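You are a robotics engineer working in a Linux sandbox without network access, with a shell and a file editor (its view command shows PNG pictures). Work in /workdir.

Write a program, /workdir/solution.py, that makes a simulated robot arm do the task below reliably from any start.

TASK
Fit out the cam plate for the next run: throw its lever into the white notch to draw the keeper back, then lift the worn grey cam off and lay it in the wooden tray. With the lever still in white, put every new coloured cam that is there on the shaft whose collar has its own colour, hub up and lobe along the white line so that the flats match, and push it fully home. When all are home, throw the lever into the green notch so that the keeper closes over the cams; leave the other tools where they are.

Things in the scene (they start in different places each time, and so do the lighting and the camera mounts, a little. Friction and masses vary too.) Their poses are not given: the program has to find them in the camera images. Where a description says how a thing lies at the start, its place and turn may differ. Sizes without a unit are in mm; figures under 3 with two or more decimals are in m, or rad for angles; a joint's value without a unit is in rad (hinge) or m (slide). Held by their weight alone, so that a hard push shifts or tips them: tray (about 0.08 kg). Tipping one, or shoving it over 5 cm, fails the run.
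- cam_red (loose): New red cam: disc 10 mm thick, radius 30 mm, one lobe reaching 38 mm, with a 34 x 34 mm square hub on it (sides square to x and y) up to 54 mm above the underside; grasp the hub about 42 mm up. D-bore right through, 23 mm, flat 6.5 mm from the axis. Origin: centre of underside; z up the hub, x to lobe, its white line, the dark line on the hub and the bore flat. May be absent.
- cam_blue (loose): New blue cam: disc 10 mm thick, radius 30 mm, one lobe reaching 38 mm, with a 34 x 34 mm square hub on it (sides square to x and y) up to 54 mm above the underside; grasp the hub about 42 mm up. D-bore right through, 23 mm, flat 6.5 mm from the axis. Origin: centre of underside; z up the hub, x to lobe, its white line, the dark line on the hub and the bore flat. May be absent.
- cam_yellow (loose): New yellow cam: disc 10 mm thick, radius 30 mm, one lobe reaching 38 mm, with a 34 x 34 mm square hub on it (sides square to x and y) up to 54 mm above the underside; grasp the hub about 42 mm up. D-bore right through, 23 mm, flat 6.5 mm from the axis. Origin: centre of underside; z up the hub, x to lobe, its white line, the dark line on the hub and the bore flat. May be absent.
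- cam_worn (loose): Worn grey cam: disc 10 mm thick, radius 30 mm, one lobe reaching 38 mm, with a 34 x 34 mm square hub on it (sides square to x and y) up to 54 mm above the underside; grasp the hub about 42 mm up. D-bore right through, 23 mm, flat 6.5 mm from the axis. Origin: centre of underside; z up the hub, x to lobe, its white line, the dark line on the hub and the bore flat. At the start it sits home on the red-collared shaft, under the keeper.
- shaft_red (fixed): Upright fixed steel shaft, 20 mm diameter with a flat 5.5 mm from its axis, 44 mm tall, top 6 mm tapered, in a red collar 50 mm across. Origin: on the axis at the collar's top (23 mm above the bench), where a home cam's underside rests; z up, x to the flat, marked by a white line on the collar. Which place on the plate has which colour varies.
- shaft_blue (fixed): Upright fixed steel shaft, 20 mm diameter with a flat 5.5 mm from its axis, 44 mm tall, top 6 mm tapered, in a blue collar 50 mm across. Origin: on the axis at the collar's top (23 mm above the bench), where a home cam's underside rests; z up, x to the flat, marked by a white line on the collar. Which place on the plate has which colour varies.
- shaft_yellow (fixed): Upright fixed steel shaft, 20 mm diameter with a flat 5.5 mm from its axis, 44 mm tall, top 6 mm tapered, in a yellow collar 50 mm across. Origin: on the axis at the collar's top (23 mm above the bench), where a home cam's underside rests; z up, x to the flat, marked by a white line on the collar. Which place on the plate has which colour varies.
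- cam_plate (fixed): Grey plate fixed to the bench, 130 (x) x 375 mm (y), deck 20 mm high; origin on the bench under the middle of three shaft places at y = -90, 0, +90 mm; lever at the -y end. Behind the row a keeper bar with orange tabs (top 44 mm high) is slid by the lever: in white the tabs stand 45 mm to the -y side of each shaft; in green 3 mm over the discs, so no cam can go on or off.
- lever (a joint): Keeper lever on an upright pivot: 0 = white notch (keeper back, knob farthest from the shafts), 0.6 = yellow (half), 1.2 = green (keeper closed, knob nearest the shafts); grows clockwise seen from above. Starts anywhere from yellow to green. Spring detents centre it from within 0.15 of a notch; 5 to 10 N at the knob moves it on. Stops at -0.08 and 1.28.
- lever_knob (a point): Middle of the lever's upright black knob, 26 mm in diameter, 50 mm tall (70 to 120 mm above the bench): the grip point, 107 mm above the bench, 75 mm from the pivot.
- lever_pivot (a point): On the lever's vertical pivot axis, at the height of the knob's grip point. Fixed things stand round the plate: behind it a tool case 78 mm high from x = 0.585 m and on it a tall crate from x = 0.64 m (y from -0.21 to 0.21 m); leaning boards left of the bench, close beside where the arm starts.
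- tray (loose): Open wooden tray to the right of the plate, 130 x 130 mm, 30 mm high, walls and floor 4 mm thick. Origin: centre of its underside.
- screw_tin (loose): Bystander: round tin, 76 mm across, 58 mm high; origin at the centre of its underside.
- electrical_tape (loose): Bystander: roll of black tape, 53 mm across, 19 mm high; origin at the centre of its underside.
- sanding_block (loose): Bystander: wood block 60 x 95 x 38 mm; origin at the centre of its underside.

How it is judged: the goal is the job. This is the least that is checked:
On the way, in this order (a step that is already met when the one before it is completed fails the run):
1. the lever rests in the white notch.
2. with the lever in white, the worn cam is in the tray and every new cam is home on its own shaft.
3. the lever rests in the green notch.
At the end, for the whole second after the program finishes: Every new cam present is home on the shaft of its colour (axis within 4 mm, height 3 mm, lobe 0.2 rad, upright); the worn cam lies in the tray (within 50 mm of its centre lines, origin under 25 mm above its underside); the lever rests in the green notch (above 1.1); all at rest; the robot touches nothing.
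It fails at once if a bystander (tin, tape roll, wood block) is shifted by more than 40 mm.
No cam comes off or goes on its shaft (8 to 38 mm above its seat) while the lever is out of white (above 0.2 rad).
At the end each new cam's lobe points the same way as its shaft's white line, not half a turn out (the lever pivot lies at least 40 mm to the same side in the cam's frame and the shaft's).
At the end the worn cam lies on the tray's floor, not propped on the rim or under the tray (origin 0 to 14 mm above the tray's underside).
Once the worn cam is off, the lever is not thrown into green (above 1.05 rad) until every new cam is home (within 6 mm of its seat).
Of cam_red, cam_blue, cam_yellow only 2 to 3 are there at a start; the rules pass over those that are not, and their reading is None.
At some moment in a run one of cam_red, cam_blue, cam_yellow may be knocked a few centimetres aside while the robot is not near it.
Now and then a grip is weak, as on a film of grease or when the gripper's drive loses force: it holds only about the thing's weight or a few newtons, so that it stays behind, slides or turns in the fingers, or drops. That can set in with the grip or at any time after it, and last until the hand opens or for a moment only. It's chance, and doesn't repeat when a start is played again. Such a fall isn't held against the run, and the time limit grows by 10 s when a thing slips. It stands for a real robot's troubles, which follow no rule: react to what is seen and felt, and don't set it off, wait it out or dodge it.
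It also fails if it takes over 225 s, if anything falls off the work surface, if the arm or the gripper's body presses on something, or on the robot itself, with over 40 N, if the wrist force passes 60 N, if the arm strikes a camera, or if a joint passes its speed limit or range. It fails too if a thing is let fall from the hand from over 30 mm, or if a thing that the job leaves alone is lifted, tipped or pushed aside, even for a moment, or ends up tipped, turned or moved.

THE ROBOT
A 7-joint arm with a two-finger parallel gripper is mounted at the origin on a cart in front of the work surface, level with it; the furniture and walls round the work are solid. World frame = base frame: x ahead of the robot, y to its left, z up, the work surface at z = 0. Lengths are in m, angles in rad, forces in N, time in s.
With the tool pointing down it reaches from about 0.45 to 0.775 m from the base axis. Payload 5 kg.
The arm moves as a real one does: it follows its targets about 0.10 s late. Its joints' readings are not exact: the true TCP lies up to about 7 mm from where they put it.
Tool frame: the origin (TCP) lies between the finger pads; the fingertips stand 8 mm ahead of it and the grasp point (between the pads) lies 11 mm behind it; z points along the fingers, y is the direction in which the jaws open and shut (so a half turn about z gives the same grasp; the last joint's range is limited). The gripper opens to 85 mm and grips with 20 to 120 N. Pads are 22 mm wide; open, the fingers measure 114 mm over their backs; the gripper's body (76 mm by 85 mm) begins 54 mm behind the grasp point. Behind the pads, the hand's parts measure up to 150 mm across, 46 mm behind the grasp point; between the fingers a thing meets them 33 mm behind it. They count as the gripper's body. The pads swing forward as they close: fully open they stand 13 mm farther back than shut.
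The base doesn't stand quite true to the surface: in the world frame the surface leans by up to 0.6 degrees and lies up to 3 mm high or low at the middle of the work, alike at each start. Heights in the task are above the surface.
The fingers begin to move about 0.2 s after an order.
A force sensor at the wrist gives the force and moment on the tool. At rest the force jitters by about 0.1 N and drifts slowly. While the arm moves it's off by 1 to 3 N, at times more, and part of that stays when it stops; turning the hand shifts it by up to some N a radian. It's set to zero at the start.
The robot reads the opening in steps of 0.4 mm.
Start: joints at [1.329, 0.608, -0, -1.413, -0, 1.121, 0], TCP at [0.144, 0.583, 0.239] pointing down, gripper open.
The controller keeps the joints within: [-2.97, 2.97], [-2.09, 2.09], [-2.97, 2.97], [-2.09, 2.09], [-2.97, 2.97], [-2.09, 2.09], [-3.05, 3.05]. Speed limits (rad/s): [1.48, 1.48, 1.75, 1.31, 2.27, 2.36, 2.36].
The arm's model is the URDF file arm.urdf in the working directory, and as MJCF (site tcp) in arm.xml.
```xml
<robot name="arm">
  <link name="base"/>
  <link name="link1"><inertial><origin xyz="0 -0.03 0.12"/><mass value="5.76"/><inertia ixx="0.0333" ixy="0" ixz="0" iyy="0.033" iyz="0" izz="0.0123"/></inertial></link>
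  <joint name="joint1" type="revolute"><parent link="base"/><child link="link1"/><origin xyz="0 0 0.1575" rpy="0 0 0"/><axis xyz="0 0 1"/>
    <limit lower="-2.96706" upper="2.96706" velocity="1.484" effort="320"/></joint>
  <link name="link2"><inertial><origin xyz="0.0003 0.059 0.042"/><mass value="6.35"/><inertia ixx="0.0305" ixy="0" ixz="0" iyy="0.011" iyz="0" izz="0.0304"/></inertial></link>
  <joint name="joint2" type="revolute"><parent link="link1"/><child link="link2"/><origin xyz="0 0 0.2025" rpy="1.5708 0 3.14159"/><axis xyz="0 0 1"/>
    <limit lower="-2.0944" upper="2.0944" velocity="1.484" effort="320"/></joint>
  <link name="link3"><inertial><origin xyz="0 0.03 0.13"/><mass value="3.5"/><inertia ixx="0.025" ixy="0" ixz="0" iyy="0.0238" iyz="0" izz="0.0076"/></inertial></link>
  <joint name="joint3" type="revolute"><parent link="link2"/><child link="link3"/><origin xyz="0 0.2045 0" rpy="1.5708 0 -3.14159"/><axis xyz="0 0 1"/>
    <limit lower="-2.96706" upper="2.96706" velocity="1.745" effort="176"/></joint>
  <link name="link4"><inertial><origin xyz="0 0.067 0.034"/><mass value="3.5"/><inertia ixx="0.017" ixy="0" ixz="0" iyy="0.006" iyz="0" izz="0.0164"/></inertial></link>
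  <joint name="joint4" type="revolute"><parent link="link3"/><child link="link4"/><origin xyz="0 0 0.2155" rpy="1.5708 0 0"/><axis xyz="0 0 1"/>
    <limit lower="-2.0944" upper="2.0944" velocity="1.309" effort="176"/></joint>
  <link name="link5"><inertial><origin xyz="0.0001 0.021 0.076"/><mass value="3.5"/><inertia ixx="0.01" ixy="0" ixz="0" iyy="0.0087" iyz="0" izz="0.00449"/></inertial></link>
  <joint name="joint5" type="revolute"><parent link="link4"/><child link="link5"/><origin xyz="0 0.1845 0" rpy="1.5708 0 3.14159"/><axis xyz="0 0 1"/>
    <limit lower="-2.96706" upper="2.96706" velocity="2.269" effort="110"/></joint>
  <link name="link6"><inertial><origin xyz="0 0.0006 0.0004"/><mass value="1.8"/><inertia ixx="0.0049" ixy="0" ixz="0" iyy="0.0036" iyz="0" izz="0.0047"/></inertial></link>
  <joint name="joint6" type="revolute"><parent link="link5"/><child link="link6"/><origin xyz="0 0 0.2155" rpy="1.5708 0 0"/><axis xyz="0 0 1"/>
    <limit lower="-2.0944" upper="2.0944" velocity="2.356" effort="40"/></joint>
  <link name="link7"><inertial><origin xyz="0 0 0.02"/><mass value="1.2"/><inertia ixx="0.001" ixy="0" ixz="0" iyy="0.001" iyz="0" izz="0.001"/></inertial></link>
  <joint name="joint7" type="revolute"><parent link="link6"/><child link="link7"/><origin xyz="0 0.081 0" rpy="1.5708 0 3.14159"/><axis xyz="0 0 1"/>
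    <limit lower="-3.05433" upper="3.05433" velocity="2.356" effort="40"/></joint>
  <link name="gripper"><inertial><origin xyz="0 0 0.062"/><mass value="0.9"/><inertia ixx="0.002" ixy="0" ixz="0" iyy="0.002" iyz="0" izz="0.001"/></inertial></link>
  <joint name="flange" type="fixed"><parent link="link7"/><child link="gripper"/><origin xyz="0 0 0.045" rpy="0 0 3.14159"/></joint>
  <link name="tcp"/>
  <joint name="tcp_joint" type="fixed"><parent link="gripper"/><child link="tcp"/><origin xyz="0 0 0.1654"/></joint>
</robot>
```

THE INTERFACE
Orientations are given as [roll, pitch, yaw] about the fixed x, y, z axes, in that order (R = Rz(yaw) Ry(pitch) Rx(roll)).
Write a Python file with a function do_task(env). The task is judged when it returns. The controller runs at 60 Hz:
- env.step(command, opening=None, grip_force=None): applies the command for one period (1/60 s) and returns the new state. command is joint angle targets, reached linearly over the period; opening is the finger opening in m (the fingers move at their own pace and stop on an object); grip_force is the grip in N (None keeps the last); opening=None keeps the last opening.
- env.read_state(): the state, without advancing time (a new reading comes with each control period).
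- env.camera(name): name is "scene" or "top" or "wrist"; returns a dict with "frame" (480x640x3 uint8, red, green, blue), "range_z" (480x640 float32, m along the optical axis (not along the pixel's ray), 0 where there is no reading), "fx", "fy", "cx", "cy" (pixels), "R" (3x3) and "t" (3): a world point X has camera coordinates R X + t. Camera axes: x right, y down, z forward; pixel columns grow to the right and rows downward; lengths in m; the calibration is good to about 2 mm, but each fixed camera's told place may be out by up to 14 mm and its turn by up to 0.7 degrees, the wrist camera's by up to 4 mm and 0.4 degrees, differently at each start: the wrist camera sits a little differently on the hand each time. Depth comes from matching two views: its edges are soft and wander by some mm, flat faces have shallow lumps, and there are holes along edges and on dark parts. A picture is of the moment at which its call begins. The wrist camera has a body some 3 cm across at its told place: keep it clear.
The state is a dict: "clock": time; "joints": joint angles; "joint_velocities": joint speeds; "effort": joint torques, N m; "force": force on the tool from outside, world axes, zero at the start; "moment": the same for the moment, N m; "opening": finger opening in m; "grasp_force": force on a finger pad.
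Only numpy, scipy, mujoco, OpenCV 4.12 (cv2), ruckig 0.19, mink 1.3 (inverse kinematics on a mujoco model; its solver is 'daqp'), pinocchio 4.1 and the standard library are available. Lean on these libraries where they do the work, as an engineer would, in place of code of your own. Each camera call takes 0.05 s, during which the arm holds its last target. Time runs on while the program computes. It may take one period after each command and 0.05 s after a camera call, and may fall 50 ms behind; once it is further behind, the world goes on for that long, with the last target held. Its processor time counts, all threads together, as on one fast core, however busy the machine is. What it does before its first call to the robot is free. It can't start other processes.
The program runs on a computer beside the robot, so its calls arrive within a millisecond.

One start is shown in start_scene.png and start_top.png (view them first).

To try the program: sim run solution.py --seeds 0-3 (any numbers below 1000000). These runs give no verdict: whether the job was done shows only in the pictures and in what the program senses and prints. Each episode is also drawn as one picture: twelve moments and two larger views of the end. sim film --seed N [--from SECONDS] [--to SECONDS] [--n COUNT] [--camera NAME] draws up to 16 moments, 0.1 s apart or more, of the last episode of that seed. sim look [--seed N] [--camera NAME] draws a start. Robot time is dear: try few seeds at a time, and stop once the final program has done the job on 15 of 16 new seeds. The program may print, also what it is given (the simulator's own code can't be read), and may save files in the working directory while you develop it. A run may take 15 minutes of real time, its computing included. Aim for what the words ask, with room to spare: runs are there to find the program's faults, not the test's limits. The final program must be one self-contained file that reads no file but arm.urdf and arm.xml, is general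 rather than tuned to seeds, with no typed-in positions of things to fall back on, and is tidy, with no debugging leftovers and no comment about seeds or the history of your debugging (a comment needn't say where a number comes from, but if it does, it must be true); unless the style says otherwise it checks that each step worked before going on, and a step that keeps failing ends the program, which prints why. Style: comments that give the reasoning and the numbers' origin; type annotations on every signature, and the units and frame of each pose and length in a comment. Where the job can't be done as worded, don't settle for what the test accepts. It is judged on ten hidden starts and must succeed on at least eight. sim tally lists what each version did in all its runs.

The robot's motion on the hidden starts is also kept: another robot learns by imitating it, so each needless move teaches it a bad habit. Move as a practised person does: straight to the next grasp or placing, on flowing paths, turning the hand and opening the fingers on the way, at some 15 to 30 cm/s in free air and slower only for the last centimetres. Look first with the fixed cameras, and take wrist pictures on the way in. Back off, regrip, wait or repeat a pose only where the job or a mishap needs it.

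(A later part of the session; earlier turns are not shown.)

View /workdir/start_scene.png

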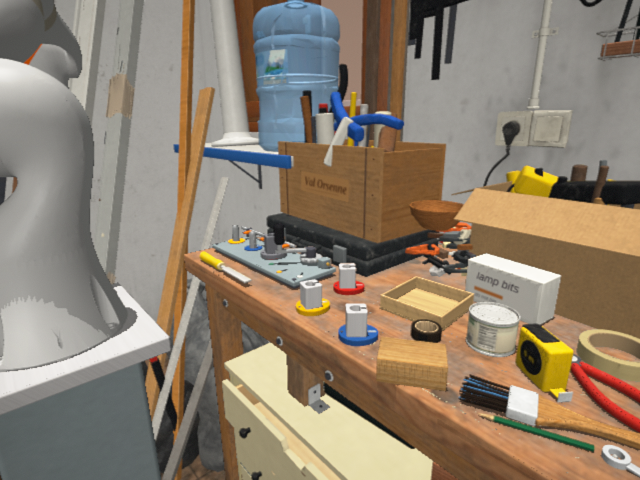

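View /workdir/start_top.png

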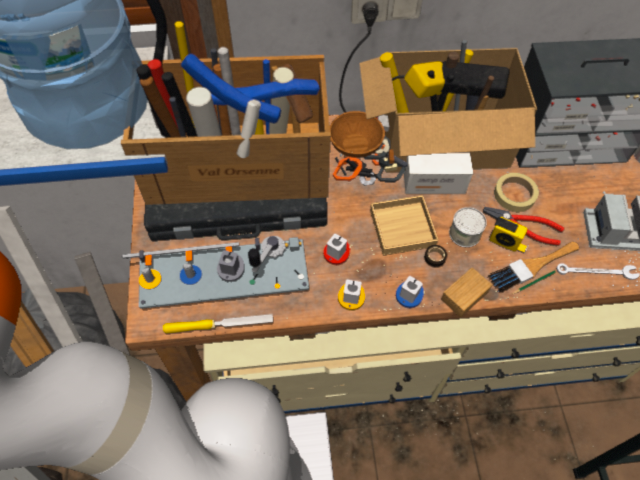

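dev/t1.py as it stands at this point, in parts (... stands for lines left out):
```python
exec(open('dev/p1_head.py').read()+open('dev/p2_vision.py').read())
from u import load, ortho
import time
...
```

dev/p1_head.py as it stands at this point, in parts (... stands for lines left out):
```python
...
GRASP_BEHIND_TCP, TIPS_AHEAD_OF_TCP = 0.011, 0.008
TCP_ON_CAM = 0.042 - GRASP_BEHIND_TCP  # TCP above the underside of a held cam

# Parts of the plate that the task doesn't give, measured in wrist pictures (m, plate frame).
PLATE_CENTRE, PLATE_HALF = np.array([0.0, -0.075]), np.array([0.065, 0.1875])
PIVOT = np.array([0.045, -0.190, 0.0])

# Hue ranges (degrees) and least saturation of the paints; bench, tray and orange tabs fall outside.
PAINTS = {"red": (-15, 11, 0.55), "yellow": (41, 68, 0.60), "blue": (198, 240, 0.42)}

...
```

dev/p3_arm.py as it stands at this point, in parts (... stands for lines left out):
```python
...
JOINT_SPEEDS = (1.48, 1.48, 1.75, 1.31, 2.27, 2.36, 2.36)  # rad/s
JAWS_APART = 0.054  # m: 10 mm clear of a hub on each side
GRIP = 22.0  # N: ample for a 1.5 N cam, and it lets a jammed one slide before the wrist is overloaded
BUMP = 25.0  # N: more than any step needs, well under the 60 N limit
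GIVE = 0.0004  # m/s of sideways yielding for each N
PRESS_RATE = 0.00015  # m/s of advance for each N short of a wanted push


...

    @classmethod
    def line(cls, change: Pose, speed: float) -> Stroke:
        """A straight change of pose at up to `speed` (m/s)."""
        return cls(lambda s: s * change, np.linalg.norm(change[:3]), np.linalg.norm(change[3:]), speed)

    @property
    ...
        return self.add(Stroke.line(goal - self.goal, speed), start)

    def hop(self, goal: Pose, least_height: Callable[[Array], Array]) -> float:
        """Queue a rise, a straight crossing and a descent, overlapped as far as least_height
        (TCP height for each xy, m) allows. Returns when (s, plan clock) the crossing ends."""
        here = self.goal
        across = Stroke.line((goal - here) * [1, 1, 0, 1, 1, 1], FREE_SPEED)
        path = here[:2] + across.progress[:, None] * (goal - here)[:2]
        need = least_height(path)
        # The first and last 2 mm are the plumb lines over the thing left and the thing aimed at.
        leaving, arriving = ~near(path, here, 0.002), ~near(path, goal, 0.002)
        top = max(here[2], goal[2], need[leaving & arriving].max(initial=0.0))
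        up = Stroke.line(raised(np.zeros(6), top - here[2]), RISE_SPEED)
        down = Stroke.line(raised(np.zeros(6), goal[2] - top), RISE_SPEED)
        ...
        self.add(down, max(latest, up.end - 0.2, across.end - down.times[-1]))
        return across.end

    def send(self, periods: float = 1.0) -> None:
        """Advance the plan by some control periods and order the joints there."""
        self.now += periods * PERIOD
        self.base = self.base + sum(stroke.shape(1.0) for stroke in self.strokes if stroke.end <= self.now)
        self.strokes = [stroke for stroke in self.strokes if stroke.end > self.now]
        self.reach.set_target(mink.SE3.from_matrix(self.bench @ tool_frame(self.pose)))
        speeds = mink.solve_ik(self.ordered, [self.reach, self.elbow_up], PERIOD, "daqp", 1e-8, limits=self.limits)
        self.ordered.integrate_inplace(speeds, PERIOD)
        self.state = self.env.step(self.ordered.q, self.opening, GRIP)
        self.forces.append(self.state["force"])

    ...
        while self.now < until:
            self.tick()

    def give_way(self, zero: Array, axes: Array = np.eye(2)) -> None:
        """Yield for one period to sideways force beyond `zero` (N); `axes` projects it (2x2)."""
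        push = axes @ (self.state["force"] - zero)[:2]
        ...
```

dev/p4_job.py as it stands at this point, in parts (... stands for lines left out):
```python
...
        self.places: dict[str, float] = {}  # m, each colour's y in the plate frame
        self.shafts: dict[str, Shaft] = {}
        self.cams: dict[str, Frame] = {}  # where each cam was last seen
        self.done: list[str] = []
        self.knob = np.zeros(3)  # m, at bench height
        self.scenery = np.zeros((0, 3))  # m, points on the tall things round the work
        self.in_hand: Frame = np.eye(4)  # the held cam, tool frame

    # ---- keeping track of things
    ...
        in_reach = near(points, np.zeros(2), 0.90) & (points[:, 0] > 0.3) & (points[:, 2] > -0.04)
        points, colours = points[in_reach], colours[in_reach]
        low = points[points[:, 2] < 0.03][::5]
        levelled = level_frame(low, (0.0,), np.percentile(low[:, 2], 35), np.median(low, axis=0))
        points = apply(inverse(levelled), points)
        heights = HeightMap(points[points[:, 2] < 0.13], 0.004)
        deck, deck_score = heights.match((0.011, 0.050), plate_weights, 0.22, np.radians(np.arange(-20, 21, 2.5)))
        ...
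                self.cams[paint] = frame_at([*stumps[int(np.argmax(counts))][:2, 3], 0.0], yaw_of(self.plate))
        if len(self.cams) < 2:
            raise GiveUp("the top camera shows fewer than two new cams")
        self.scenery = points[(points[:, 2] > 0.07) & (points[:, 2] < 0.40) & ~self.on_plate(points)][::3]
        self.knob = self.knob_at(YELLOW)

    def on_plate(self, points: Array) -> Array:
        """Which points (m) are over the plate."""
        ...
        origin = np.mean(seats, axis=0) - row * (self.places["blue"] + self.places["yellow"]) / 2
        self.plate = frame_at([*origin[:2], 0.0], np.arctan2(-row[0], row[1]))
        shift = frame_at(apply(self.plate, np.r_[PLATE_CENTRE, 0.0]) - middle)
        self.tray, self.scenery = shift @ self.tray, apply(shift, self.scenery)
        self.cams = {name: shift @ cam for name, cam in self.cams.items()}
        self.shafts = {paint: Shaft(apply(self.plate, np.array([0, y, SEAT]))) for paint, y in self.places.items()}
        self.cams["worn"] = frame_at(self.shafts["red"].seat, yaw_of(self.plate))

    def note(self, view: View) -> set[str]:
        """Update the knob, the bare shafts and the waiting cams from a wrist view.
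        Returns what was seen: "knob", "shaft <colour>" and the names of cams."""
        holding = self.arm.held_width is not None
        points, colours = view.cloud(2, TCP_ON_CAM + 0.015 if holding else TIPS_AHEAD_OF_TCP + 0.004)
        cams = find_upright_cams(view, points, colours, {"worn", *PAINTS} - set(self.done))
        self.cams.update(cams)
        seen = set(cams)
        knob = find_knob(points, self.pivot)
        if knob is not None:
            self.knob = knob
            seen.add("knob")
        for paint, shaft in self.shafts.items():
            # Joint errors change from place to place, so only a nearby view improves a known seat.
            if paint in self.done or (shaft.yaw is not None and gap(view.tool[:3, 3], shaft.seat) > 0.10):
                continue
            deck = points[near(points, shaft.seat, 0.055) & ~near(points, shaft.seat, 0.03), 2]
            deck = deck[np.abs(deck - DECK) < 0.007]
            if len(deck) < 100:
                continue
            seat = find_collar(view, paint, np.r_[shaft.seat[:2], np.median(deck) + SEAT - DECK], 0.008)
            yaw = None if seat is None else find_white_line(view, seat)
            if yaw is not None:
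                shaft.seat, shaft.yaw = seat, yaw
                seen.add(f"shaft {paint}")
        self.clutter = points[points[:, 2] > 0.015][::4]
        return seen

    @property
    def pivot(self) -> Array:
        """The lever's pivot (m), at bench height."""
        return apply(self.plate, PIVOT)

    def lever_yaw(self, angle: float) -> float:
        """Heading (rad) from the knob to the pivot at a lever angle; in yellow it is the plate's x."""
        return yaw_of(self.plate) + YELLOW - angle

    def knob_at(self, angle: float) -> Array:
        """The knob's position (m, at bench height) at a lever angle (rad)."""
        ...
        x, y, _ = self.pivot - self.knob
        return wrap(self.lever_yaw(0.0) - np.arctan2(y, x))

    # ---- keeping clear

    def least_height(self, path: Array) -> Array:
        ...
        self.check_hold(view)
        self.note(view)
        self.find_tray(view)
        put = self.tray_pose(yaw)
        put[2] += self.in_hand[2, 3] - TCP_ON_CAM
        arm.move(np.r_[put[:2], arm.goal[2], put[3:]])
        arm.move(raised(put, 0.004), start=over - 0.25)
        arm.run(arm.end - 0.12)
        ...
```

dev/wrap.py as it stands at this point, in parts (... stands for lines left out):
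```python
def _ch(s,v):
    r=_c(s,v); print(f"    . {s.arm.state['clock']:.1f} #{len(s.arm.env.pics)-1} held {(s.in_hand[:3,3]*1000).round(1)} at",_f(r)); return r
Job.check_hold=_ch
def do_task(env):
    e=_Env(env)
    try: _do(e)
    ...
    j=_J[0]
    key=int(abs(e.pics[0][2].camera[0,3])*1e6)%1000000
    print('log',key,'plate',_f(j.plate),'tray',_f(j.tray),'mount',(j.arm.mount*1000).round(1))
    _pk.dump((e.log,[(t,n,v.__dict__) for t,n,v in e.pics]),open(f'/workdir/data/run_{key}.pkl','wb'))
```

```bash
cd /workdir; python dev/lg.py 164532 4.4 6.1 6 | cut -c1-120
python - <<'E'
s=open('dev/p2_vision.py').read()
s=s.replace('''    def cloud(self, stride: int, beyond: float | None = None) -> tuple[Array, Array]:
        """Points (m) and their colours for every stride-th pixel. With `beyond`, what is less than
        that far (m) ahead of the TCP is left out, together with its smeared outline."""''','''    def cloud(self, stride: int, beyond: float | None = None, crisp: bool = False) -> tuple[Array, Array]:
        """Points (m) and their colours for every stride-th pixel. With `beyond`, what is less than
        that far (m) ahead of the TCP is left out, together with its smeared outline. With `crisp`,
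        so is every slope within 20 degrees of the line of sight, where smear passes for a surface."""''')
s=s.replace('''        return apply(self.camera, local[keep])''','''        if crisp:
            keep &= np.hypot(*np.gradient(cv2.medianBlur(depth.copy(), 3))) < 2.75 * stride * depth / self.focal[0]
        return apply(self.camera, local[keep])''')
s=s.replace("mask = painted(view.sample(view.rgb, grid), paint).astype(np.float32)","mask = (painted(view.sample(view.rgb, grid), paint) & view.shows(grid)).astype(np.float32)")
s=s.replace('''def level_frame(''','''def thinned(points: Array, spacing: float) -> Array:
    """One of the points from each cube of a size (m)."""
    cubes = np.floor(points / spacing).astype(np.int64) @ [1 << 40, 1 << 20, 1]
    return points[np.unique(cubes, return_index=True)[1]]


def level_frame(''')
s=s.replace('''def fit_cam(''','''def cam_surface() -> tuple[Array, Array]:
    """Points about 6 mm apart on the cam's outside (m, cam frame), and the normals there."""
    points = np.mgrid[-0.0315:0.04:0.002, -0.0315:0.032:0.002, -0.0015:0.056:0.002].reshape(3, -1).T
    points = thinned(points[np.abs(cam_distance(points)) < 0.001], 0.006)
    normals = np.column_stack([cam_distance(points + step) - cam_distance(points - step) for step in 1e-4 * np.eye(3)])
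    normals /= np.linalg.norm(normals, axis=1, keepdims=True) + 1e-12
    points -= cam_distance(points)[:, None] * normals
    outside = np.hypot(points[:, 0], points[:, 1]) > BORE_RADIUS + 0.001
    return points[outside], normals[outside]


CAM_POINTS, CAM_NORMALS = cam_surface()


def fit_cam(''')
a=s.index("def disc_paint(");b=s.index("def find_held_cam(")
s=s[:a]+'''def disc_paint(points: Array, colours: Array, cam: Frame) -> str | None:
    """Name of the cam at a frame, from the colour of its disc; None if no disc shows there."""
    local = apply(inverse(cam), points)
    on_disc = (np.abs(cam_distance(local)) < 0.003) & (local[:, 2] < DISC_TOP + 0.004)
    disc = colours[on_disc & (np.abs(local[:, :2]).max(axis=1) > HUB_HALF + 0.003)]
    if len(disc) < 20:
        return None
    for paint in PAINTS:
        if painted(disc, paint).mean() > 0.4:
            return paint
    return "worn" if np.median(disc.min(axis=1) / (disc.max(axis=1) + 1.0)) > 0.7 else None


def levelled(cam: Frame) -> Frame:
    """A cam frame made exactly upright if its tilt is no more than the fit's noise."""
    if tilt_of(cam) > UPRIGHT:
        return cam
    return frame_at(apply(cam, np.array([0, 0, HUB_TOP - 0.012])) - [0, 0, HUB_TOP - 0.012], yaw_of(cam))


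def find_standing_cams(view: View, points: Array, colours: Array, wanted: Iterable[str]) -> dict[str, Frame]:
    """Frames of those wanted cams that stand hub up among a wrist view's points (m)."""
    tall = points[(points[:, 2] > 0.035) & (points[:, 2] < 0.14)]
    if len(tall) < 50:
        return {}
    heights = HeightMap(tall, 0.002)
    cams: dict[str, Frame] = {}
    for level in np.arange(0.046, 0.125, 0.011):
        for top in heights.blobs(level, (0.029, 0.042)):
            if top[2, 3] - level > 0.016:  # the next level outlines this one better
                continue
            cam = top @ frame_at((0, 0, -HUB_TOP))
            close = near(points, cam[:3, 3], 0.045)
            name = disc_paint(points[close], colours[close], cam)
            if name in wanted and name not in cams:
                body = points[close & (points[:, 2] > cam[2, 3] + 0.006)]
                cam = turn_to_lobe(view, body, fit_cam(body, cam, [0, 1, 2, 5], (0.004,))[0])
                cam, count = fit_cam(body, cam, [0, 1, 2, 3, 4, 5], (0.003, 0.002))
                if count > 0.55 * len(body) and tilt_of(cam) < UPRIGHT:
                    cams[name] = levelled(cam)
    return cams


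def vote_for_cams(sites: Array, normals: Array, count: int) -> list[Frame]:
    """The likeliest cam frames for surface points (m) with their normals. For each attitude, every
    pair of a seen point and a model point that face the same way votes for the cam's position."""
    ballots = []
    for index in range(120):  # hub directions on a Fibonacci spiral, about 19 degrees apart
        for spin in np.arange(4) * np.pi / 8:  # but for the lobe, a quarter turn changes nothing
            turn = Rotation.from_euler("ZYZ", [2.39996 * index, np.arccos(1 - (index + 0.5) / 60), spin]).as_matrix()
            seen, model = np.nonzero(normals @ turn @ CAM_NORMALS.T > 0.94)
            origins = sites[seen] - (CAM_POINTS @ turn.T)[model]
            cells = np.floor(origins / 0.008).astype(int)
            cells = np.ravel_multi_index((cells - cells.min(axis=0)).T, np.ptp(cells, axis=0) + 1)
            winners = cells == np.bincount(cells).argmax()
            cam = frame_at(origins[winners].mean(axis=0))
            cam[:3, :3] = turn
            if apply(cam, CAM_POINTS)[:, 2].min() > -0.012:  # not sunk in the bench
                # Any flat face suits the disc; only a cam suits faces that look different ways.
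                spread = 1.15 - np.linalg.norm(normals[seen[winners]].mean(axis=0))
                ballots.append((spread * len(set(seen[winners])), cam))
    return [cam for _, cam in sorted(ballots, key=lambda ballot: -ballot[0])[:count]]


def find_fallen_cam(view: View, points: Array, colours: Array, name: str) -> Frame | None:
    """Frame of the named cam, however it lies, among points (m) that stand clear of the ground."""
    if name in PAINTS:
        paint = points[painted(colours, name)]
        if len(paint) < 20:
            return None
        close = cKDTree(paint).query(points, distance_upper_bound=0.06)[0] < 0.06
        points, colours = points[close], colours[close]
    if len(points) < 150:
        return None
    sites = thinned(points, 0.006)
    patches = points[cKDTree(points).query(sites, 14)[1]]
    patches -= patches.mean(axis=1, keepdims=True)
    normals = np.linalg.eigh(patches.transpose(0, 2, 1) @ patches)[1][:, :, 0]
    normals *= np.sign(np.sum(normals * (view.camera[:3, 3] - sites), axis=1, keepdims=True))

    def score(cam: Frame) -> float:
        """Sites on the cam, less a penalty for its points that the camera looked right through."""
        model = apply(cam, CAM_POINTS)
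        through = view.sample(view.depth, model[None], cv2.INTER_NEAREST)[0] > apply(inverse(view.camera), model)[:, 2] + 0.004
        local = apply(inverse(cam), sites)
        on = np.abs(cam_distance(local)) < 0.0015
        on_hub = np.sum(on & (local[:, 2] > DISC_TOP + 0.005))
        return min(on.sum(), 4 * on_hub) - 1.5 * np.sum(through | (model[:, 2] < -0.006))

    every = [0, 1, 2, 3, 4, 5]
    fits = [fit_cam(sites, cam, every, (0.008, 0.005, 0.003))[0] for cam in vote_for_cams(sites, normals, 30)]
    fits = [cam for cam in fits if disc_paint(points, colours, cam) == name]
    if not fits:
        return None
    cam = max(fits, key=score)
    cam = max((fit_cam(points, cam @ frame_at((0, 0, 0), k * np.pi / 2), every, (0.003, 0.002))[0] for k in range(4)), key=score)
    if score(cam) < 50:
        return None
    if tilt_of(cam) < 0.8:  # the hub's top shows, and tells the lobe's side more surely than the outline
        cam = turn_to_lobe(view, points[near(points, cam[:3, 3], 0.07)], cam)
    return levelled(cam)


'''+s[b:]
s=s.replace('''    points = points[(np.abs(y) < HUB_HALF - 0.003) & (np.abs(x) < 0.06) & (z > -0.042) & (z < 0.06)]
''','''    points = points[(np.abs(y) < HUB_HALF - 0.003) & (np.abs(x) < 0.06) & (z > -0.042) & (z < 0.06)]
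''').replace("if most > 0.85 * len(points):","if most > 0.65 * len(points):")
s=s.replace('''    return best


def find_knob''','''    return None if best is None else inverse(view.tool) @ turn_to_lobe(view, apply(view.tool, points), view.tool @ best)


def find_knob''')
open('dev/p2_vision.py','w').write(s)

s=open('dev/p1_head.py').read()
s=s.replace("# Parts of the plate","UPRIGHT = 0.06  # rad: a level cam's fitted tilt stays under a third of this\n\n# Parts of the plate")
s=s.replace("PIVOT = np.array([0.045, -0.190, 0.0])\n","PIVOT = np.array([0.045, -0.190, 0.0])\nLEVER_BAR_TOP = 0.054\n")
open('dev/p1_head.py','w').write(s)

s=open('dev/p3_arm.py').read()
a=s.index("    def give_way(");b=s.index("    def grip(")
s=s[:a]+'''    def give_way(self, zero: Array, axes: Array = SIDEWAYS) -> None:
        """Yield for one period to the force beyond `zero` (N), as weighted by `axes` (3x3)."""
        push = axes @ (self.state["force"] - zero)
        size = np.linalg.norm(push)
        if size > 2.0:  # N, the sensor's error while moving
            self.base[:3] += GIVE * (size - 2.0) * push / size * PERIOD

    def halt(self) -> None:
        """Drop the rest of the plan. A descent, or any motion against a contact, is cut short
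        where the arm is; the rest brakes smoothly."""
        pose, here = self.pose, self.tool[:3, 3]
        step = self.base + sum(stroke.at(self.now + PERIOD) for stroke in self.strokes) - pose
        self.base, self.strokes = pose, []
        self.base[2], step[2] = max(pose[2], here[2]), max(step[2], 0.0)
        if np.linalg.norm(self.state["force"]) > BUMP / 2:
            self.base[:3] = here + 0.001 * self.state["force"] / np.linalg.norm(self.state["force"])
            step[:] = 0.0
        for rate in np.linspace(1, 0, 14)[1:]:
            self.base += rate * step
            self.send()

    def can_follow(self, poses: list[Pose]) -> bool:
        """Whether the joints can take the tool on from its present pose through some poses, keeping
        the wrist bent: with it straight, the joints on either side would have to spin."""
        joints, last = mink.Configuration(self.ordered.model, self.ordered.q), self.pose
        for pose in poses:
            count = int(max(np.linalg.norm((pose - last)[:3]) / 0.06, np.linalg.norm((pose - last)[3:]) / 0.25)) + 1
            for share in [*np.linspace(0, 1, count + 1)[1:], 1.0, 1.0]:
                self.steer(joints, last + share * (pose - last), self.limits[:1])
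                if joints.q[5] < 0.3:
                    return False
            if np.linalg.norm(self.reach.compute_error(joints) * [1, 1, 1, 0.1, 0.1, 0.1]) > 0.001:
                return False
            last = pose
        return True

'''+s[b:]
s=s.replace('''        self.reach.set_target(mink.SE3.from_matrix(self.bench @ tool_frame(self.pose)))
        speeds = mink.solve_ik(self.ordered, [self.reach, self.elbow_up], PERIOD, "daqp", 1e-8, limits=self.limits)
        self.ordered.integrate_inplace(speeds, PERIOD)
''','''        self.steer(self.ordered, self.pose, self.limits)
''')
s=s.replace('''    def send(self''','''    def steer(self, joints: mink.Configuration, pose: Pose, limits: list[mink.Limit]) -> None:
        """Move a set of joint angles one period's step towards a pose."""
        self.reach.set_target(mink.SE3.from_matrix(self.bench @ tool_frame(pose)))
        speeds = mink.solve_ik(joints, [self.reach, self.elbow_up], PERIOD, "daqp", 1e-8, limits=limits)
        joints.integrate_inplace(speeds, PERIOD)

    def send(self''')
s=s.replace("BUMP = 25.0","BUMP = 30.0").replace("PRESS_RATE =","SIDEWAYS = np.diag([1.0, 1.0, 0.0])\nPRESS_RATE =")
s=s.replace('''        """Queue a rise, a straight crossing and a descent, overlapped as far as least_height
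        (TCP height for each xy, m) allows. Returns when (s, plan clock) the crossing ends."""
        here = self.goal
        across = Stroke.line((goal - here) * [1, 1, 0, 1, 1, 1], FREE_SPEED)
''','''        """Queue a rise, a straight crossing and a descent, overlapped as far as least_height
        (TCP height for each xy, m) allows. Returns when (s, plan clock) the crossing ends."""
        here = self.goal
        across = Stroke.line((goal - here) * [1, 1, 0, 1, 1, 1], FREE_SPEED)
''')
s=s.replace("np.linalg.norm(change[3:]), speed)","abs(change[3]) + 2 * np.linalg.norm(change[4:]), speed)").replace('"""A straight change of pose at up to `speed` (m/s)."""','"""A straight change of pose at up to `speed` (m/s). Tilting counts double: it swings the whole arm."""')
s=s.replace('''        leaving, arriving = ~near(path, here, 0.002), ~near(path, goal, 0.002)
''','''        sweep = across.progress * (gap(here, goal) + 0.03 * np.linalg.norm((goal - here)[3:]))
        leaving, arriving = sweep > 0.002, sweep < sweep[-1] - 0.002
''').replace("# The first and last 2 mm are the plumb lines over the thing left and the thing aimed at.","# Within 2 mm of either end (turning counted at the fingers) the way up or down is known to be free.")
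open('dev/p3_arm.py','w').write(s)

s=open('dev/p4_job.py').read()
a=s.index("TRIES = 5");b=s.index("@dataclass")
s=s[:a]+'''TRIES = 6
LOOK_HEIGHT = 0.21  # m, TCP: from here the wrist camera sees the whole plate
HOVER = 0.065  # m above a grasp: the fingertips clear the hub by over 30 mm and don't hide it
TILTED_CRUISE = 0.19  # m, TCP: a tilted hand, and a cam held any way up, clear the knob

# The hand as spheres [x, y, z, radius] (m, tool frame) at JAWS_APART: camera, body, wrist,
# then fingertips, fingers and knuckles.
HAND = np.array([[0.081, 0.009, -0.134, 0.024], [0, 0, -0.105, 0.044], [0, 0, -0.15, 0.044],
                 [0, 0, -0.21, 0.05], [0, 0, -0.29, 0.075]]
                + [[0.0, side * y, z, radius] for side in (-1, 1)
                   for y, z, radius in ((0.031, -0.005, 0.012), (0.040, -0.035, 0.014), (0.052, -0.062, 0.018))])


def hub_grasp(side: int, swing: float) -> Frame:
    """A tool frame (cam frame) with the jaws on the hub: the camera `side` quarter turns from the
    lobe, and the hand swung by an angle (rad) about the jaws' axis. The more it is swung, the less
    deep it grips, which keeps the fingertips off the disc, or off the bench under a fallen cam."""
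    depth = GRASP_BEHIND_TCP - 0.008 * min(abs(swing) / 0.7, 1.0)
    return (frame_at((0, 0, TCP_ON_CAM + GRASP_BEHIND_TCP), side * np.pi / 2) @ twist(np.array([0, 0, 0, 0, swing, 0]))
            @ POINT_DOWN @ frame_at((0, 0, depth)))


def hand_tilt(pose: Pose) -> float:
    """How far (rad) the fingers are from pointing straight down."""
    return float(np.hypot(pose[4], pose[5]))


def drawn_back(pose: Pose) -> Pose:
    """A pose drawn back along the fingers by HOVER."""
    return np.r_[apply(tool_frame(pose), np.array([0, 0, -HOVER])), pose[3:]]


def clearance(poses: Iterable[Pose], obstacles: cKDTree) -> float:
    """The least gap (m) between the hand at some poses and the bench or obstacle points."""
    centres = np.array([apply(tool_frame(pose), HAND[:, :3]) for pose in poses])
    distances = np.minimum(obstacles.query(centres, distance_upper_bound=0.1)[0], centres[..., 2])
    return float((distances - HAND[:, 3]).min())


def crossing(start: Pose, end: Pose, height: float) -> list[Pose]:
    """Poses along the straight way between two poses, at a TCP height (m)."""
    return [np.r_[pose[:2], height, pose[3:]] for pose in np.linspace(start, end, 7)]


'''+s[b:]
s=s.replace('''        self.done: list[str] = []
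''','''        self.seen: set[str] = set()  # what the wrist camera has seen so far
        self.done: list[str] = []
''')
s=s.replace('''        self.scenery = np.zeros((0, 3))  # m, points on the tall things round the work
''','''        self.scenery = np.zeros((0, 3))  # m, points on all that stays where it is
        self.bare_spots = np.zeros((0, 3))  # m, where a cam can stand on the bench
        self.clutter = np.zeros((0, 3))  # m, points seen from close by round a dropped cam
''')
s=s.replace("levelled = level_frame(low","bench = level_frame(low").replace("points = apply(inverse(levelled), points)","points = apply(inverse(bench), points)")
s=s.replace('''        self.scenery = points[(points[:, 2] > 0.07) & (points[:, 2] < 0.40) & ~self.on_plate(points)][::3]
        self.knob = self.knob_at(YELLOW)
''','''
        # The cams and the knob will move, so they are no part of the scenery.
        for cam in self.cams.values():
            points[near(points, cam[:3, 3], 0.055), 2] = 0.0
        points = points[~self.on_plate(points) | (points[:, 2] < 0.05)]
        self.scenery = thinned(points[(points[:, 2] > 0.012) & (points[:, 2] < 0.5)], 0.008)
        ground = HeightMap(points[points[:, 2] < 0.13], 0.008)
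        bare = cv2.morphologyEx((np.abs(ground.heights) < 0.011).astype(np.uint8), cv2.MORPH_CLOSE, np.ones((2, 2)))
        room = cv2.distanceTransform(np.pad(bare, 1), cv2.DIST_L2, 3)[1:-1, 1:-1] * ground.cell
        spots = ground.corner + np.argwhere(room > 0.05) * ground.cell
        self.bare_spots = thinned(np.c_[spots, np.zeros(len(spots))], 0.025)
''')
s=s.replace('''self.tray, self.scenery = shift @ self.tray, apply(shift, self.scenery)''','''self.tray, self.scenery, self.bare_spots = shift @ self.tray, apply(shift, self.scenery), apply(shift, self.bare_spots)''')
s=s.replace('''        self.cams["worn"] = frame_at(self.shafts["red"].seat, yaw_of(self.plate))
''','''        self.cams["worn"] = self.shaft_frame("red")
        if "knob" not in self.note(view):
            raise Mishap("the lever's knob doesn't show")
''')
a=s.index("    def note(");b=s.index("    @property\n    def pivot")
s=s[:a]+'''    def note(self, view: View) -> set[str]:
        """Update the knob, the shafts and the waiting cams from a wrist view.
        Returns what was seen: "knob", "shaft <colour>" and the names of cams."""
        holding = self.arm.held_width is not None
        points, colours = view.cloud(2, TCP_ON_CAM + 0.015 if holding else TIPS_AHEAD_OF_TCP + 0.004)
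        cams = find_standing_cams(view, points, colours, {"worn", *PAINTS} - set(self.done))
        self.cams.update(cams)
        seen = set(cams) | self.note_shafts(view, points)
        knob = find_knob(points, self.pivot)
        if knob is not None:
            self.knob = knob
            seen.add("knob")
        self.seen |= seen
        return seen

    def note_shafts(self, view: View, points: Array) -> set[str]:
        """Measure the bare collars that show in a wrist view and its points (m). The joint errors
        change by some mm as the hand moves about, so a close view of any collar shifts the hidden
        ones too, and a far view counts only for a shaft that hasn't been seen at all."""
        measured, shifts = set(), []
        for paint, shaft in self.shafts.items():
            close = gap(view.tool[:3, 3], shaft.seat) < 0.13
            deck = points[near(points, shaft.seat, 0.055) & ~near(points, shaft.seat, 0.03), 2]
            deck = deck[np.abs(deck - DECK) < 0.007]
            if paint in self.done or len(deck) < 100 or not (close or shaft.yaw is None):
                continue
            seat = find_collar(view, paint, np.r_[shaft.seat[:2], np.median(deck) + SEAT - DECK], 0.008)
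            yaw = None if seat is None else find_white_line(view, seat)
            if yaw is not None:
                shifts += [seat - shaft.seat] if close else []
                shaft.seat, shaft.yaw = seat, yaw
                measured.add(paint)
        for paint in set(self.shafts) - measured if shifts else ():
            self.shafts[paint].seat += np.mean(shifts, axis=0)
        return {f"shaft {paint}" for paint in measured}

'''+s[b:]
a=s.index("    # ---- keeping clear")
s=s[:a]+'''    def lever_from_bar(self, view: View) -> float | None:
        """The lever angle (rad) from its bar, which shows while the fingers hide the knob."""
        x, y, z = (apply(inverse(self.plate), view.cloud(2)[0]) - PIVOT).T
        bar = (np.abs(z - LEVER_BAR_TOP) < 0.006) & (np.abs(np.hypot(x, y) - 0.042) < 0.012) & (-x > 0.9 * np.abs(y))
        return YELLOW + float(np.median(np.arctan2(y[bar], -x[bar]))) if bar.sum() > 30 else None

    def shaft_frame(self, paint: str) -> Frame:
        """A shaft's frame; until its line is seen it is taken to face along the plate."""
        shaft = self.shafts[paint]
        return frame_at(shaft.seat, yaw_of(self.plate) if shaft.yaw is None else shaft.yaw)

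    def find_tray(self, view: View) -> None:
        """Refine the tray's frame from a wrist view, if enough of its rim shows."""
        points = view.cloud(2, TCP_ON_CAM + 0.015)[0]
        points = points[near(points, self.tray[:3, 3], 0.13)]
        if len(points) > 500:
            yaws = yaw_of(self.tray) + np.radians([-4, 0, 4])
            tray, score = HeightMap(points, 0.002).match((0.020, 0.036), tray_weights, 0.11, yaws)
            floor = points[near(points, tray[:3, 3], 0.05), 2]
            if score > 0.4 and len(floor) > 100:
                self.tray = frame_at((0, 0, np.median(floor) - TRAY_FLOOR)) @ tray

    def check_hold(self, view: View) -> Frame:
        """Measure how the cam sits in the fingers. Returns its frame at the moment of the view."""
        held = find_held_cam(view, self.in_hand)
        if held is None:
            raise Mishap("the cam can't be made out in the fingers")
        self.in_hand = held
        return view.tool @ held

    def in_place(self, name: str, cam: Frame) -> bool:
        """Whether a cam at a frame is where the job wants it. The tolerances allow for the joint
        errors between two views; a cam that isn't on its shaft or the floor is much farther out."""
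        if tilt_of(cam) > 0.12:
            return False
        if name == "worn":
            x, y, z = (inverse(self.tray) @ cam)[:3, 3]
            return max(abs(x), abs(y)) < 0.04 and z < TRAY_FLOOR + 0.007
        local = inverse(self.shaft_frame(name)) @ cam
        return gap(local[:3, 3], np.zeros(2)) < 0.006 and abs(local[2, 3]) < 0.003 and abs(yaw_of(local)) < 0.2

    # ---- planning

    @property
    def swing(self) -> float:
        """The angle (rad) between the held cam's axis and the hand's."""
        return tilt_of(POINT_DOWN @ self.in_hand)

    def hop(self, goal: Pose, hover: float = 0.0) -> float:
        """Queue a hop to a goal, clear of everything on the way, and plumb for the last `hover` (m).
        Returns when (s, plan clock) the hand is over the goal."""
        holding = self.arm.held_width is not None
        tilted = max(hand_tilt(goal), hand_tilt(self.arm.goal), self.swing * holding) > 0.15
        hang = (self.in_hand[2, 3] if holding else TIPS_AHEAD_OF_TCP) + 0.016

        def least_height(path: Array) -> Array:
            tops = np.full(len(path), 0.058)  # the tin, the tallest loose thing
            for cam in [*self.cams.values(), *map(self.shaft_frame, self.shafts)]:
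                tops[near(path, cam[:3, 3], 0.075)] = np.maximum(tops, cam[2, 3] + HUB_TOP)[near(path, cam[:3, 3], 0.075)]
            tops[near(path, self.knob, 0.070)] = KNOB_TOP
            # A funnel over the goal rounds the corner between crossing and descent.
            funnel = goal[2] + hover + np.minimum(np.linalg.norm(path - goal[:2], axis=1), 0.025)
            return np.maximum(TILTED_CRUISE if tilted else tops + hang, funnel if hover else np.zeros(len(path)))

        return self.arm.hop(goal, least_height)

    def obstacles(self, name: str) -> cKDTree:
        """Points on all that the hand must keep clear of while it handles a cam."""
        knob = [self.knob + [KNOB_RADIUS * np.cos(a), KNOB_RADIUS * np.sin(a), z]
                for a in np.arange(0, 6.2, 0.5) for z in np.linspace(0.07, KNOB_TOP, 6)]
        others = [apply(cam, CAM_POINTS) for other, cam in self.cams.items() if other != name]
        fixed = np.vstack([self.scenery[~self.on_plate(self.scenery)] if self.on_plate(self.cams[name][:3, 3])
                           else self.scenery, self.clutter])
        fixed = fixed[cam_distance(apply(inverse(self.cams[name]), fixed)) > 0.006]
        return cKDTree(np.vstack([fixed, knob, *others]), balanced_tree=False, compact_nodes=False)

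    def choose_grasp(self, name: str) -> Frame:
        """A grasp (tool frame in the cam frame) that the arm can reach with the hand clear: along
        the hub if that can be done, and then the side that takes the least turning."""
        cam, here, obstacles = self.cams[name], self.arm.goal, self.obstacles(name)

        def rate(grasp: Frame, swing: float) -> tuple[float, list[Pose]]:
            """A grasp's cost (about rad of turning) and the poses that the hand must pass."""
            take = tool_pose(cam @ grasp)
            if hand_tilt(take) > 1.0:
                return np.inf, []
            height = TILTED_CRUISE if hand_tilt(take) > 0.15 else KNOB_TOP + 0.03
            way_in, way_on = crossing(here, drawn_back(take), height), []
            cost = abs(take[3] - here[3]) + 0.5 * abs(take[3])
            if swing == 0:
                put = self.tray_pose(take[3]) if name == "worn" else tool_pose(self.shaft_frame(name) @ grasp)
                way_on = [*crossing(take, put, height), raised(put, HOVER), put]
                cost += abs(put[3] - take[3]) + 0.5 * abs(put[3])
                if name != "worn":  # a camera that trails the hand can't see the shaft on the way in
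                    cost += 2.0 * max(-put[3] - 0.3, 0)
            room = clearance([*way_in[1:], drawn_back(take), take, *way_on], obstacles)
            if room < (-0.006 if hand_tilt(take) == 0 else 0.0):  # the spheres are roomier than an upright hand
                return np.inf, []
            return cost + 500 * max(0.012 - room, 0), [way_in[-1], take, *way_on[-2:-1]]

        for size in (0.0, 0.3, 0.55, 0.8, 0.95, 1.1, 1.4, 1.7, 2.0):
            grasps = [(hub_grasp(side, swing), swing) for side in range(4) for swing in {size, -size}]
            for (cost, way), grasp in sorted(((rate(*grasp), grasp[0]) for grasp in grasps), key=lambda rated: rated[0][0]):
                if cost < np.inf and self.arm.can_follow(way):
                    return grasp
        raise GiveUp(f"the hand can't get at the {name} cam where it lies")

    def choose_rest(self, name: str) -> Pose:
        """A pose that stands the held cam on bare bench. If the wrist can't tilt that far, one that
        lays it down again with the hub across the bench, where a tilted hand can get at it."""
        here, obstacles = self.arm.goal, self.obstacles(name)
        spots = self.bare_spots[obstacles.query(self.bare_spots + [0, 0, 0.02])[0] > 0.055]
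        spots = sorted(spots, key=lambda spot: gap(spot, here))[:40]
        held = tool_frame(here) @ self.in_hand
        held[:3, 3] = 0.0
        standing = [frame_at((0, 0, 0), yaw) for yaw in np.arange(12) * np.pi / 6]
        lying = [frame_at((0, 0, 0), heading - np.arctan2(held[1, 2], held[0, 2])) @ held for heading in (-np.pi / 2, np.pi / 2)]
        for attitudes in (standing, lying):
            rests = []
            for attitude in attitudes:
                body = apply(attitude, CAM_POINTS)
                foot = np.r_[(body[:, :2].min(axis=0) + body[:, :2].max(axis=0)) / 2, body[:, 2].min()]
                rests += [self.pose_for(frame_at(spot - foot) @ attitude) for spot in spots]
            rests = [rest for rest in rests if hand_tilt(rest) < 1.15 and clearance([rest], obstacles) > 0.003]
            for rest in sorted(rests, key=lambda rest: np.linalg.norm((rest - here) * [5, 5, 0, 1, 1, 1])):
                way = [*crossing(here, rest, TILTED_CRUISE), raised(rest, HOVER), drawn_back(rest)]
                if clearance(way, obstacles) > 0.008 and self.arm.can_follow([way[0], way[-3], rest, way[-1]]):
                    return rest
        raise GiveUp(f"there is no room to set the {name} cam down")

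    def pose_for(self, cam: Frame) -> Pose:
        """The pose that brings the held cam to a frame."""
        return tool_pose(cam @ inverse(self.in_hand))

    def tray_pose(self, yaw: float) -> Pose:
        """The pose that sets the held cam in the tray, for a hand that comes with some yaw (rad).
        Boxes stand close behind the tray, so the camera goes to the side that leads from the plate
        and the cam 12 mm short of the middle, which leaves its lobe 11 mm clear of the wall."""
        x, y, z = self.tray[:3, 3]
        return np.array([x - 0.012, y, z + TRAY_FLOOR + TCP_ON_CAM, np.clip(yaw, -2.0, -1.15), 0.0, 0.0])

    def knob_pose(self, knob: Array) -> Pose:
        """The grasp of the knob at a position (m), with the jaws along its arc: the pads then push
        it squarely, whatever their friction."""
        x, y, _ = self.pivot - knob
        return np.array([knob[0], knob[1], KNOB_GRIP - GRASP_BEHIND_TCP, np.arctan2(y, x), 0.0, 0.0])

    # ---- steps

    def come_to_plate(self) -> None:
        """Sweep in over the plate, and measure it in passing. The straight line from the start
        draws the hand in towards the base, away from the leaning boards."""
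        arm = self.arm
        over = apply(self.plate, np.array([-0.025, -0.10, LOOK_HEIGHT]))
        arm.opening = JAWS_APART
        arm.move(np.r_[over, yaw_of(self.plate), 0, 0], FREE_SPEED)
        arm.run(arm.end - 0.47)  # about over the middle shaft
        self.register(arm.picture())

    def come_down(self, thing: str, expected: Pose, aim: Callable[[], Pose]) -> bool:
        """Hop to the grasp of a thing, correcting the descent with a picture taken on the way down;
        aim() gives the grasp from the latest picture. If that is too far from the expected one to
        steer onto, the hand stops short above it. Returns whether it goes on to the grasp."""
        arm = self.arm
        known = thing in self.seen
        over = self.hop(expected, HOVER) if known else self.hop(raised(expected, HOVER + 0.025))
        arm.run(over - 0.25)
        while known and arm.pose[2] > expected[2] + HOVER + 0.012:
            arm.tick()
        if thing not in self.note(arm.picture()):
            raise Mishap("it isn't where it was last seen")
        grasp = aim()
        if known and gap(grasp, expected) < 0.007 and abs(grasp[3] - expected[3]) < 0.12:
            arm.move(grasp)
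            return True
        if known:
            arm.halt()
        return False

    def throw_lever(self, notch: float) -> None:
        """Grip the knob, swing it round its pivot into a notch (rad), check, and let go."""
        arm = self.arm
        if not any(self.come_down("knob", self.knob_pose(self.knob), lambda: self.knob_pose(self.knob)) for _ in range(3)):
            raise Mishap("the hand can't settle over the knob")
        arm.grip(2 * KNOB_RADIUS)
        start, swing = self.lever, notch - self.lever
        origin = self.knob_pose(self.knob_at(start))
        arc = arm.add(Stroke(lambda s: self.knob_pose(self.knob_at(start + s * swing)) - origin,
                             LEVER_ARM * abs(swing), abs(swing), 0.12))
        zero = arm.steady_force
        while arm.now < arc.end:  # drive along the arc; yield along the lever, and a little in height
            along = np.array([np.cos(arm.pose[3]), np.sin(arm.pose[3]), 0.0])
            arm.give_way(zero, np.outer(along, along) + np.diag([0, 0, 0.5]))
            arm.tick()
        arm.opening = JAWS_APART  # the fingers take longer to start than the picture does
        angle = self.lever_from_bar(arm.picture())
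        arm.release()
        if angle is None or abs(angle - notch) > 0.1:  # the detent draws it in from 0.15
            raise Mishap("the lever didn't follow into the notch")
        self.knob = self.knob_at(notch)

    def pick(self, name: str) -> None:
        """Take a cam by its hub, and start it on its way up."""
        arm = self.arm
        for _ in range(4):
            grasp = self.choose_grasp(name)
            take = tool_pose(self.cams[name] @ grasp)
            if hand_tilt(take) > UPRIGHT / 2:  # a fallen cam: go by the picture that found it, and gently
                self.hop(drawn_back(take))
                arm.move(take, 0.05, start=arm.end - 0.1)
                break
            if self.come_down(name, take, lambda: tool_pose(self.cams[name] @ grasp)):
                break
        else:
            raise Mishap("the hand can't settle over it")
        self.in_hand = inverse(grasp)
        arm.grip(2 * HUB_HALF)
        self.clutter = self.clutter[:0]

    def carry(self, goal: Pose) -> float:
        """Set off with the held cam, yielding sideways while a shaft may still be guiding it.
        Returns when (s, plan clock) the hand will be over the goal."""
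        arm = self.arm
        zero, start, over = arm.steady_force, arm.pose, self.hop(goal)
        while arm.strokes and gap(arm.pose, start) < 0.003 and arm.pose[2] < SEAT + SHAFT_HEIGHT + TCP_ON_CAM:
            arm.give_way(zero)
            arm.tick()
        return over

    def lay_in_tray(self) -> None:
        """Carry the held worn cam to the tray and set it down on the floor."""
        arm = self.arm
        yaw = arm.goal[3]
        over = self.carry(raised(self.tray_pose(yaw), 0.075))
        arm.run(over - 0.45)
        view = arm.picture()
        self.check_hold(view)
        self.note(view)
        self.find_tray(view)
        if self.swing > 0.2:
            raise Mishap("it has swung in the fingers")
        put = self.tray_pose(yaw)
        put = raised(put, apply(tool_frame(put), np.zeros(3))[2] - TCP_ON_CAM - apply(tool_frame(put) @ self.in_hand, CAM_POINTS)[:, 2].min())
        arm.move(np.r_[put[:2], arm.goal[2], put[3:]])
        arm.move(raised(put, 0.004), start=over - 0.3)
        arm.run(arm.end - 0.12)
        if not arm.lower(put[2] - 0.010, lambda height: 0.010, 3.0):
            raise Mishap("the tray's floor wasn't felt")
        self.let_go("worn")

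    def put_on_shaft(self, paint: str) -> None:
        """Carry the held cam to its shaft, feel it over the taper and push it home."""
        arm = self.arm
        arm.run(self.carry(raised(self.pose_for(self.shaft_frame(paint)), 0.085)) - 0.4)
        view = arm.picture()
        self.check_hold(view)
        self.note(view)
        if self.shafts[paint].yaw is None:
            raise Mishap("the collar's white line doesn't show")
        if self.swing > 0.2:
            raise Mishap("it has swung in the fingers")
        home = self.pose_for(self.shaft_frame(paint))
        arm.move(np.r_[home[:2], arm.goal[2], home[3:]])
        arm.move(raised(home, SHAFT_HEIGHT + 0.003), start=arm.end - 0.35)
        arm.run(arm.end - 0.12)
        # A square hit gives about 2 N for each mm/s, so creep only where one can come: the shaft's top and the seat.
        heights = home[2] + np.array([0.001, 0.010, SHAFT_HEIGHT - 0.010, SHAFT_HEIGHT - 0.006, SHAFT_HEIGHT - 0.002])
        lowest = self.shafts[paint].seat[2] + TCP_ON_CAM - 0.008  # the fingertips stay off the disc
        arm.lower(lowest, lambda height: np.interp(height, heights, [0.008, 0.08, 0.08, 0.025, 0.012]), 6.0)
        self.let_go(paint)

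    def let_go(self, name: str) -> None:
        """Release the held cam if a picture shows it in its place."""
        cam = self.check_hold(self.arm.picture())
        if not self.in_place(name, cam):
            raise Mishap("it stopped short of its place")
        self.cams[name] = cam
        self.arm.release()

    def set_down(self, name: str) -> None:
        """Put a cam that is held askew down on bare bench, upright if that can be done."""
        arm = self.arm
        rest = self.choose_rest(name)
        self.carry(raised(rest, 0.012))
        arm.run(arm.end - 0.1)
        if not arm.lower(rest[2] - 0.012, lambda height: 0.012, 3.0):
            raise Mishap("the bench wasn't felt")
        self.cams[name] = arm.tool @ self.in_hand
        arm.release()

    def transfer(self, name: str) -> None:
        """Bring a cam to its place, from the hand if it is still held."""
        if self.arm.held_width is None:
            if abs(self.lever - WHITE) > 0.15:  # a falling cam can knock it
                self.throw_lever(WHITE)
            self.pick(name)
        if self.swing > 0.2:
            self.set_down(name)
            raise Mishap("it had to be set down for a better grasp")
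        if name == "worn":
            self.lay_in_tray()
        else:
            self.put_on_shaft(name)

    # ---- recovery

    def back_off(self) -> None:
        """Open the hand and draw it back until the camera can see what it has left."""
        arm = self.arm
        arm.release()
        if arm.goal[2] < 0.09 or hand_tilt(arm.goal) > 0.15 or gap(arm.goal, self.knob) < 0.04:
            arm.move(drawn_back(arm.goal))
        arm.run(arm.end + 0.15)

    def look_at(self, spot: Array) -> View:
        """Take a picture of the ground round a spot (m), from as near above it as the reach and the
        crate allow. The hand stands a little short, since its fingers hide what is behind them."""
        x = np.clip(spot[0] - 0.03, np.sqrt(max(0.42 ** 2 - spot[1] ** 2, 0.36 ** 2)), 0.49)
        self.hop(np.array([x, spot[1], LOOK_HEIGHT, 0.0, 0.0, 0.0]))
        self.arm.run(self.arm.end + 0.1)
        return self.arm.picture()

    def measure_plate_again(self) -> bool:
        """Measure the plate with the hand at rest over it, which completes that step."""
        self.register(self.look_at(apply(self.plate, np.r_[PLATE_CENTRE, 0.0]) + [0, 0.03, 0]))
        return True

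    def find_knob_again(self) -> bool:
        """See where the lever stands after a mishap. It is always thrown afresh, so returns False."""
        self.back_off()
        if "knob" not in self.note(self.arm.picture()) and "knob" not in self.note(self.look_at(self.knob_at(YELLOW))):
            raise Mishap("the knob doesn't show")
        return False

    def find_cam_again(self, name: str) -> bool:
        """After a mishap, find the cam, or for one still held get a fresh view of its shaft.
        Returns whether it is in its place."""
        arm = self.arm
        if arm.held_width is not None:
            if name != "worn" and self.swing <= 0.2:
                self.carry(np.r_[self.shafts[name].seat[:2] - [0.02, 0.06], TILTED_CRUISE, 0, 0, 0])
                arm.run(arm.end + 0.1)
                self.note(arm.picture())
            return False
        lost_at = arm.tool[:3, 3]
        self.back_off()
        view = arm.picture()
        found = hand_tilt(arm.goal) < 0.15 and name in self.note(view)
        for offset in (0.0, 0.13, -0.13, 0.26, -0.26):  # m along the bench
            if found:
                break
            spot = np.array([lost_at[0], np.clip(lost_at[1] + offset, self.tray[1, 3] - 0.1, self.plate[1, 3] + 0.09), 0.0])
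            view = self.look_at(spot)
            found = name in self.note(view) or self.note_fallen(view, name, spot)
        if not found:
            raise GiveUp(f"the {name} cam can't be found")
        points = view.cloud(3, TIPS_AHEAD_OF_TCP + 0.004, crisp=True)[0]
        self.clutter = points[(points[:, 2] > 0.012) & near(points, self.cams[name][:3, 3], 0.15)]
        return self.in_place(name, self.cams[name])

    def note_fallen(self, view: View, name: str, spot: Array) -> bool:
        """Search a wrist view round a spot (m) for a cam in any attitude. Returns whether it is there."""
        points, colours = view.cloud(2, TIPS_AHEAD_OF_TCP + 0.004, crisp=True)
        ground = np.where(self.on_plate(points), SEAT + 0.004, TRAY_FLOOR + 0.004)
        keep = (points[:, 2] > ground) & (points[:, 2] < 0.14) & (np.abs(points[:, :2] - spot[:2]) < [0.15, 0.12]).all(axis=1)
        for other in set(self.cams) - {name}:
            keep &= cam_distance(apply(inverse(self.cams[other]), points)) > 0.004
        cam = find_fallen_cam(view, points[keep], colours[keep], name)
        if cam is not None:
            self.cams[name] = cam
        return cam is not None

    # ---- the whole job

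    def attempt(self, step: str, action: Callable[[], None], recover: Callable[[], bool]) -> None:
        """Do a step. After a mishap recover() looks afresh and tells whether it is done anyway."""
        for tries in range(TRIES):
            try:
                if tries == 0 or not recover():
                    action()
                print(f"{self.arm.state['clock']:5.1f} s  {step}: done")
                return
            except Mishap as mishap:
                print(f"{self.arm.state['clock']:5.1f} s  {step}: {mishap}")
                self.arm.halt()
        raise GiveUp(f"{step} failed {TRIES} times")

    def run(self) -> None:
        """Do the steps in the order that the task sets."""
        arm = self.arm
        self.survey()
        self.attempt("measure the plate", self.come_to_plate, self.measure_plate_again)
        self.attempt("lever to white", lambda: self.throw_lever(WHITE), self.find_knob_again)
        while waiting := set(self.cams) - set(self.done):
            # The worn cam first; then always the nearest, but red last, when its collar has been seen.
            name = min(waiting, key=lambda n: (n != "worn", n == "red", gap(self.cams[n][:3, 3], arm.goal)))
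            self.attempt(f"{name} cam", lambda: self.transfer(name), lambda: self.find_cam_again(name))
            self.done.append(name)
        self.attempt("lever to green", lambda: self.throw_lever(GREEN), self.find_knob_again)
        arm.move(drawn_back(arm.goal))
        arm.run(arm.end + 0.1)


def do_task(env: Any) -> None:
    """Entry point."""
    try:
        Job(env).run()
    except GiveUp as reason:
        print(f"Stopped: {reason}")
'''
s=s.replace('''                tops[near(path, cam[:3, 3], 0.075)] = np.maximum(tops, cam[2, 3] + HUB_TOP)[near(path, cam[:3, 3], 0.075)]
''','''                tops = np.maximum(tops, near(path, cam[:3, 3], 0.075) * apply(cam, CAM_POINTS)[:, 2].max())
''')
s=s.replace('''        put = raised(put, apply(tool_frame(put), np.zeros(3))[2] - TCP_ON_CAM - apply(tool_frame(put) @ self.in_hand, CAM_POINTS)[:, 2].min())
''','''        put = self.pose_for(levelled(tool_frame(put) @ self.in_hand))
''').replace('''        put = self.tray_pose(yaw)
        put = self.pose_for(levelled(tool_frame(put) @ self.in_hand))
''','''        plain = self.tray_pose(yaw)  # right for a cam that hasn't moved in the fingers
        put = self.pose_for(frame_at(plain[:3] - [0, 0, TCP_ON_CAM], yaw_of(tool_frame(plain) @ self.in_hand)))
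''')
open('dev/p4_job.py','w').write(s)
s=open('dev/wrap.py').read()
s=s.replace("def do_task(env):","""_l=Job.lever_from_bar
def _lb(s,v):
    r=_l(s,v); print('    . bar',r); return r
Job.lever_from_bar=_lb
_nf=Job.note_fallen
def _nf2(s,v,n,p):
    t=_tm.process_time();r=_nf(s,v,n,p); print(f'    . #{len(s.arm.env.pics)-1} fallen',r and _f(s.cams[n]),round(_tm.process_time()-t,2)); return r
Job.note_fallen=_nf2
_cg=Job.choose_grasp
def _cg2(s,n):
    t=_tm.process_time();r=_cg(s,n); print(f'    . grasp {n}',tool_pose(s.cams[n]@r).round(2),f'swing {tilt_of(r@POINT_DOWN):.2f} {(_tm.process_time()-t)*1000:.0f}ms'); return r
Job.choose_grasp=_cg2
_cr=Job.choose_rest
def _cr2(s,n):
    t=_tm.process_time();r=_cr(s,n); print(f'    . rest {n}',r.round(2),f'{(_tm.process_time()-t)*1000:.0f}ms'); return r
Job.choose_rest=_cr2
def do_task(env):""")
s=s.replace("    _pk.dump((e.log","    _pk.dump({k:v for k,v in j.__dict__.items() if k not in('arm','shafts')}|{'shafts':{k:(v.seat,v.yaw) for k,v in j.shafts.items()}},open(f'/workdir/data/job_{key}.pkl','wb'))\n    _pk.dump((e.log")
open('dev/wrap.py','w').write(s)
E
sh dev/build.sh; python dev/t3.py | cut -c1-100; sim run dev/run.py --seeds 0-1
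```

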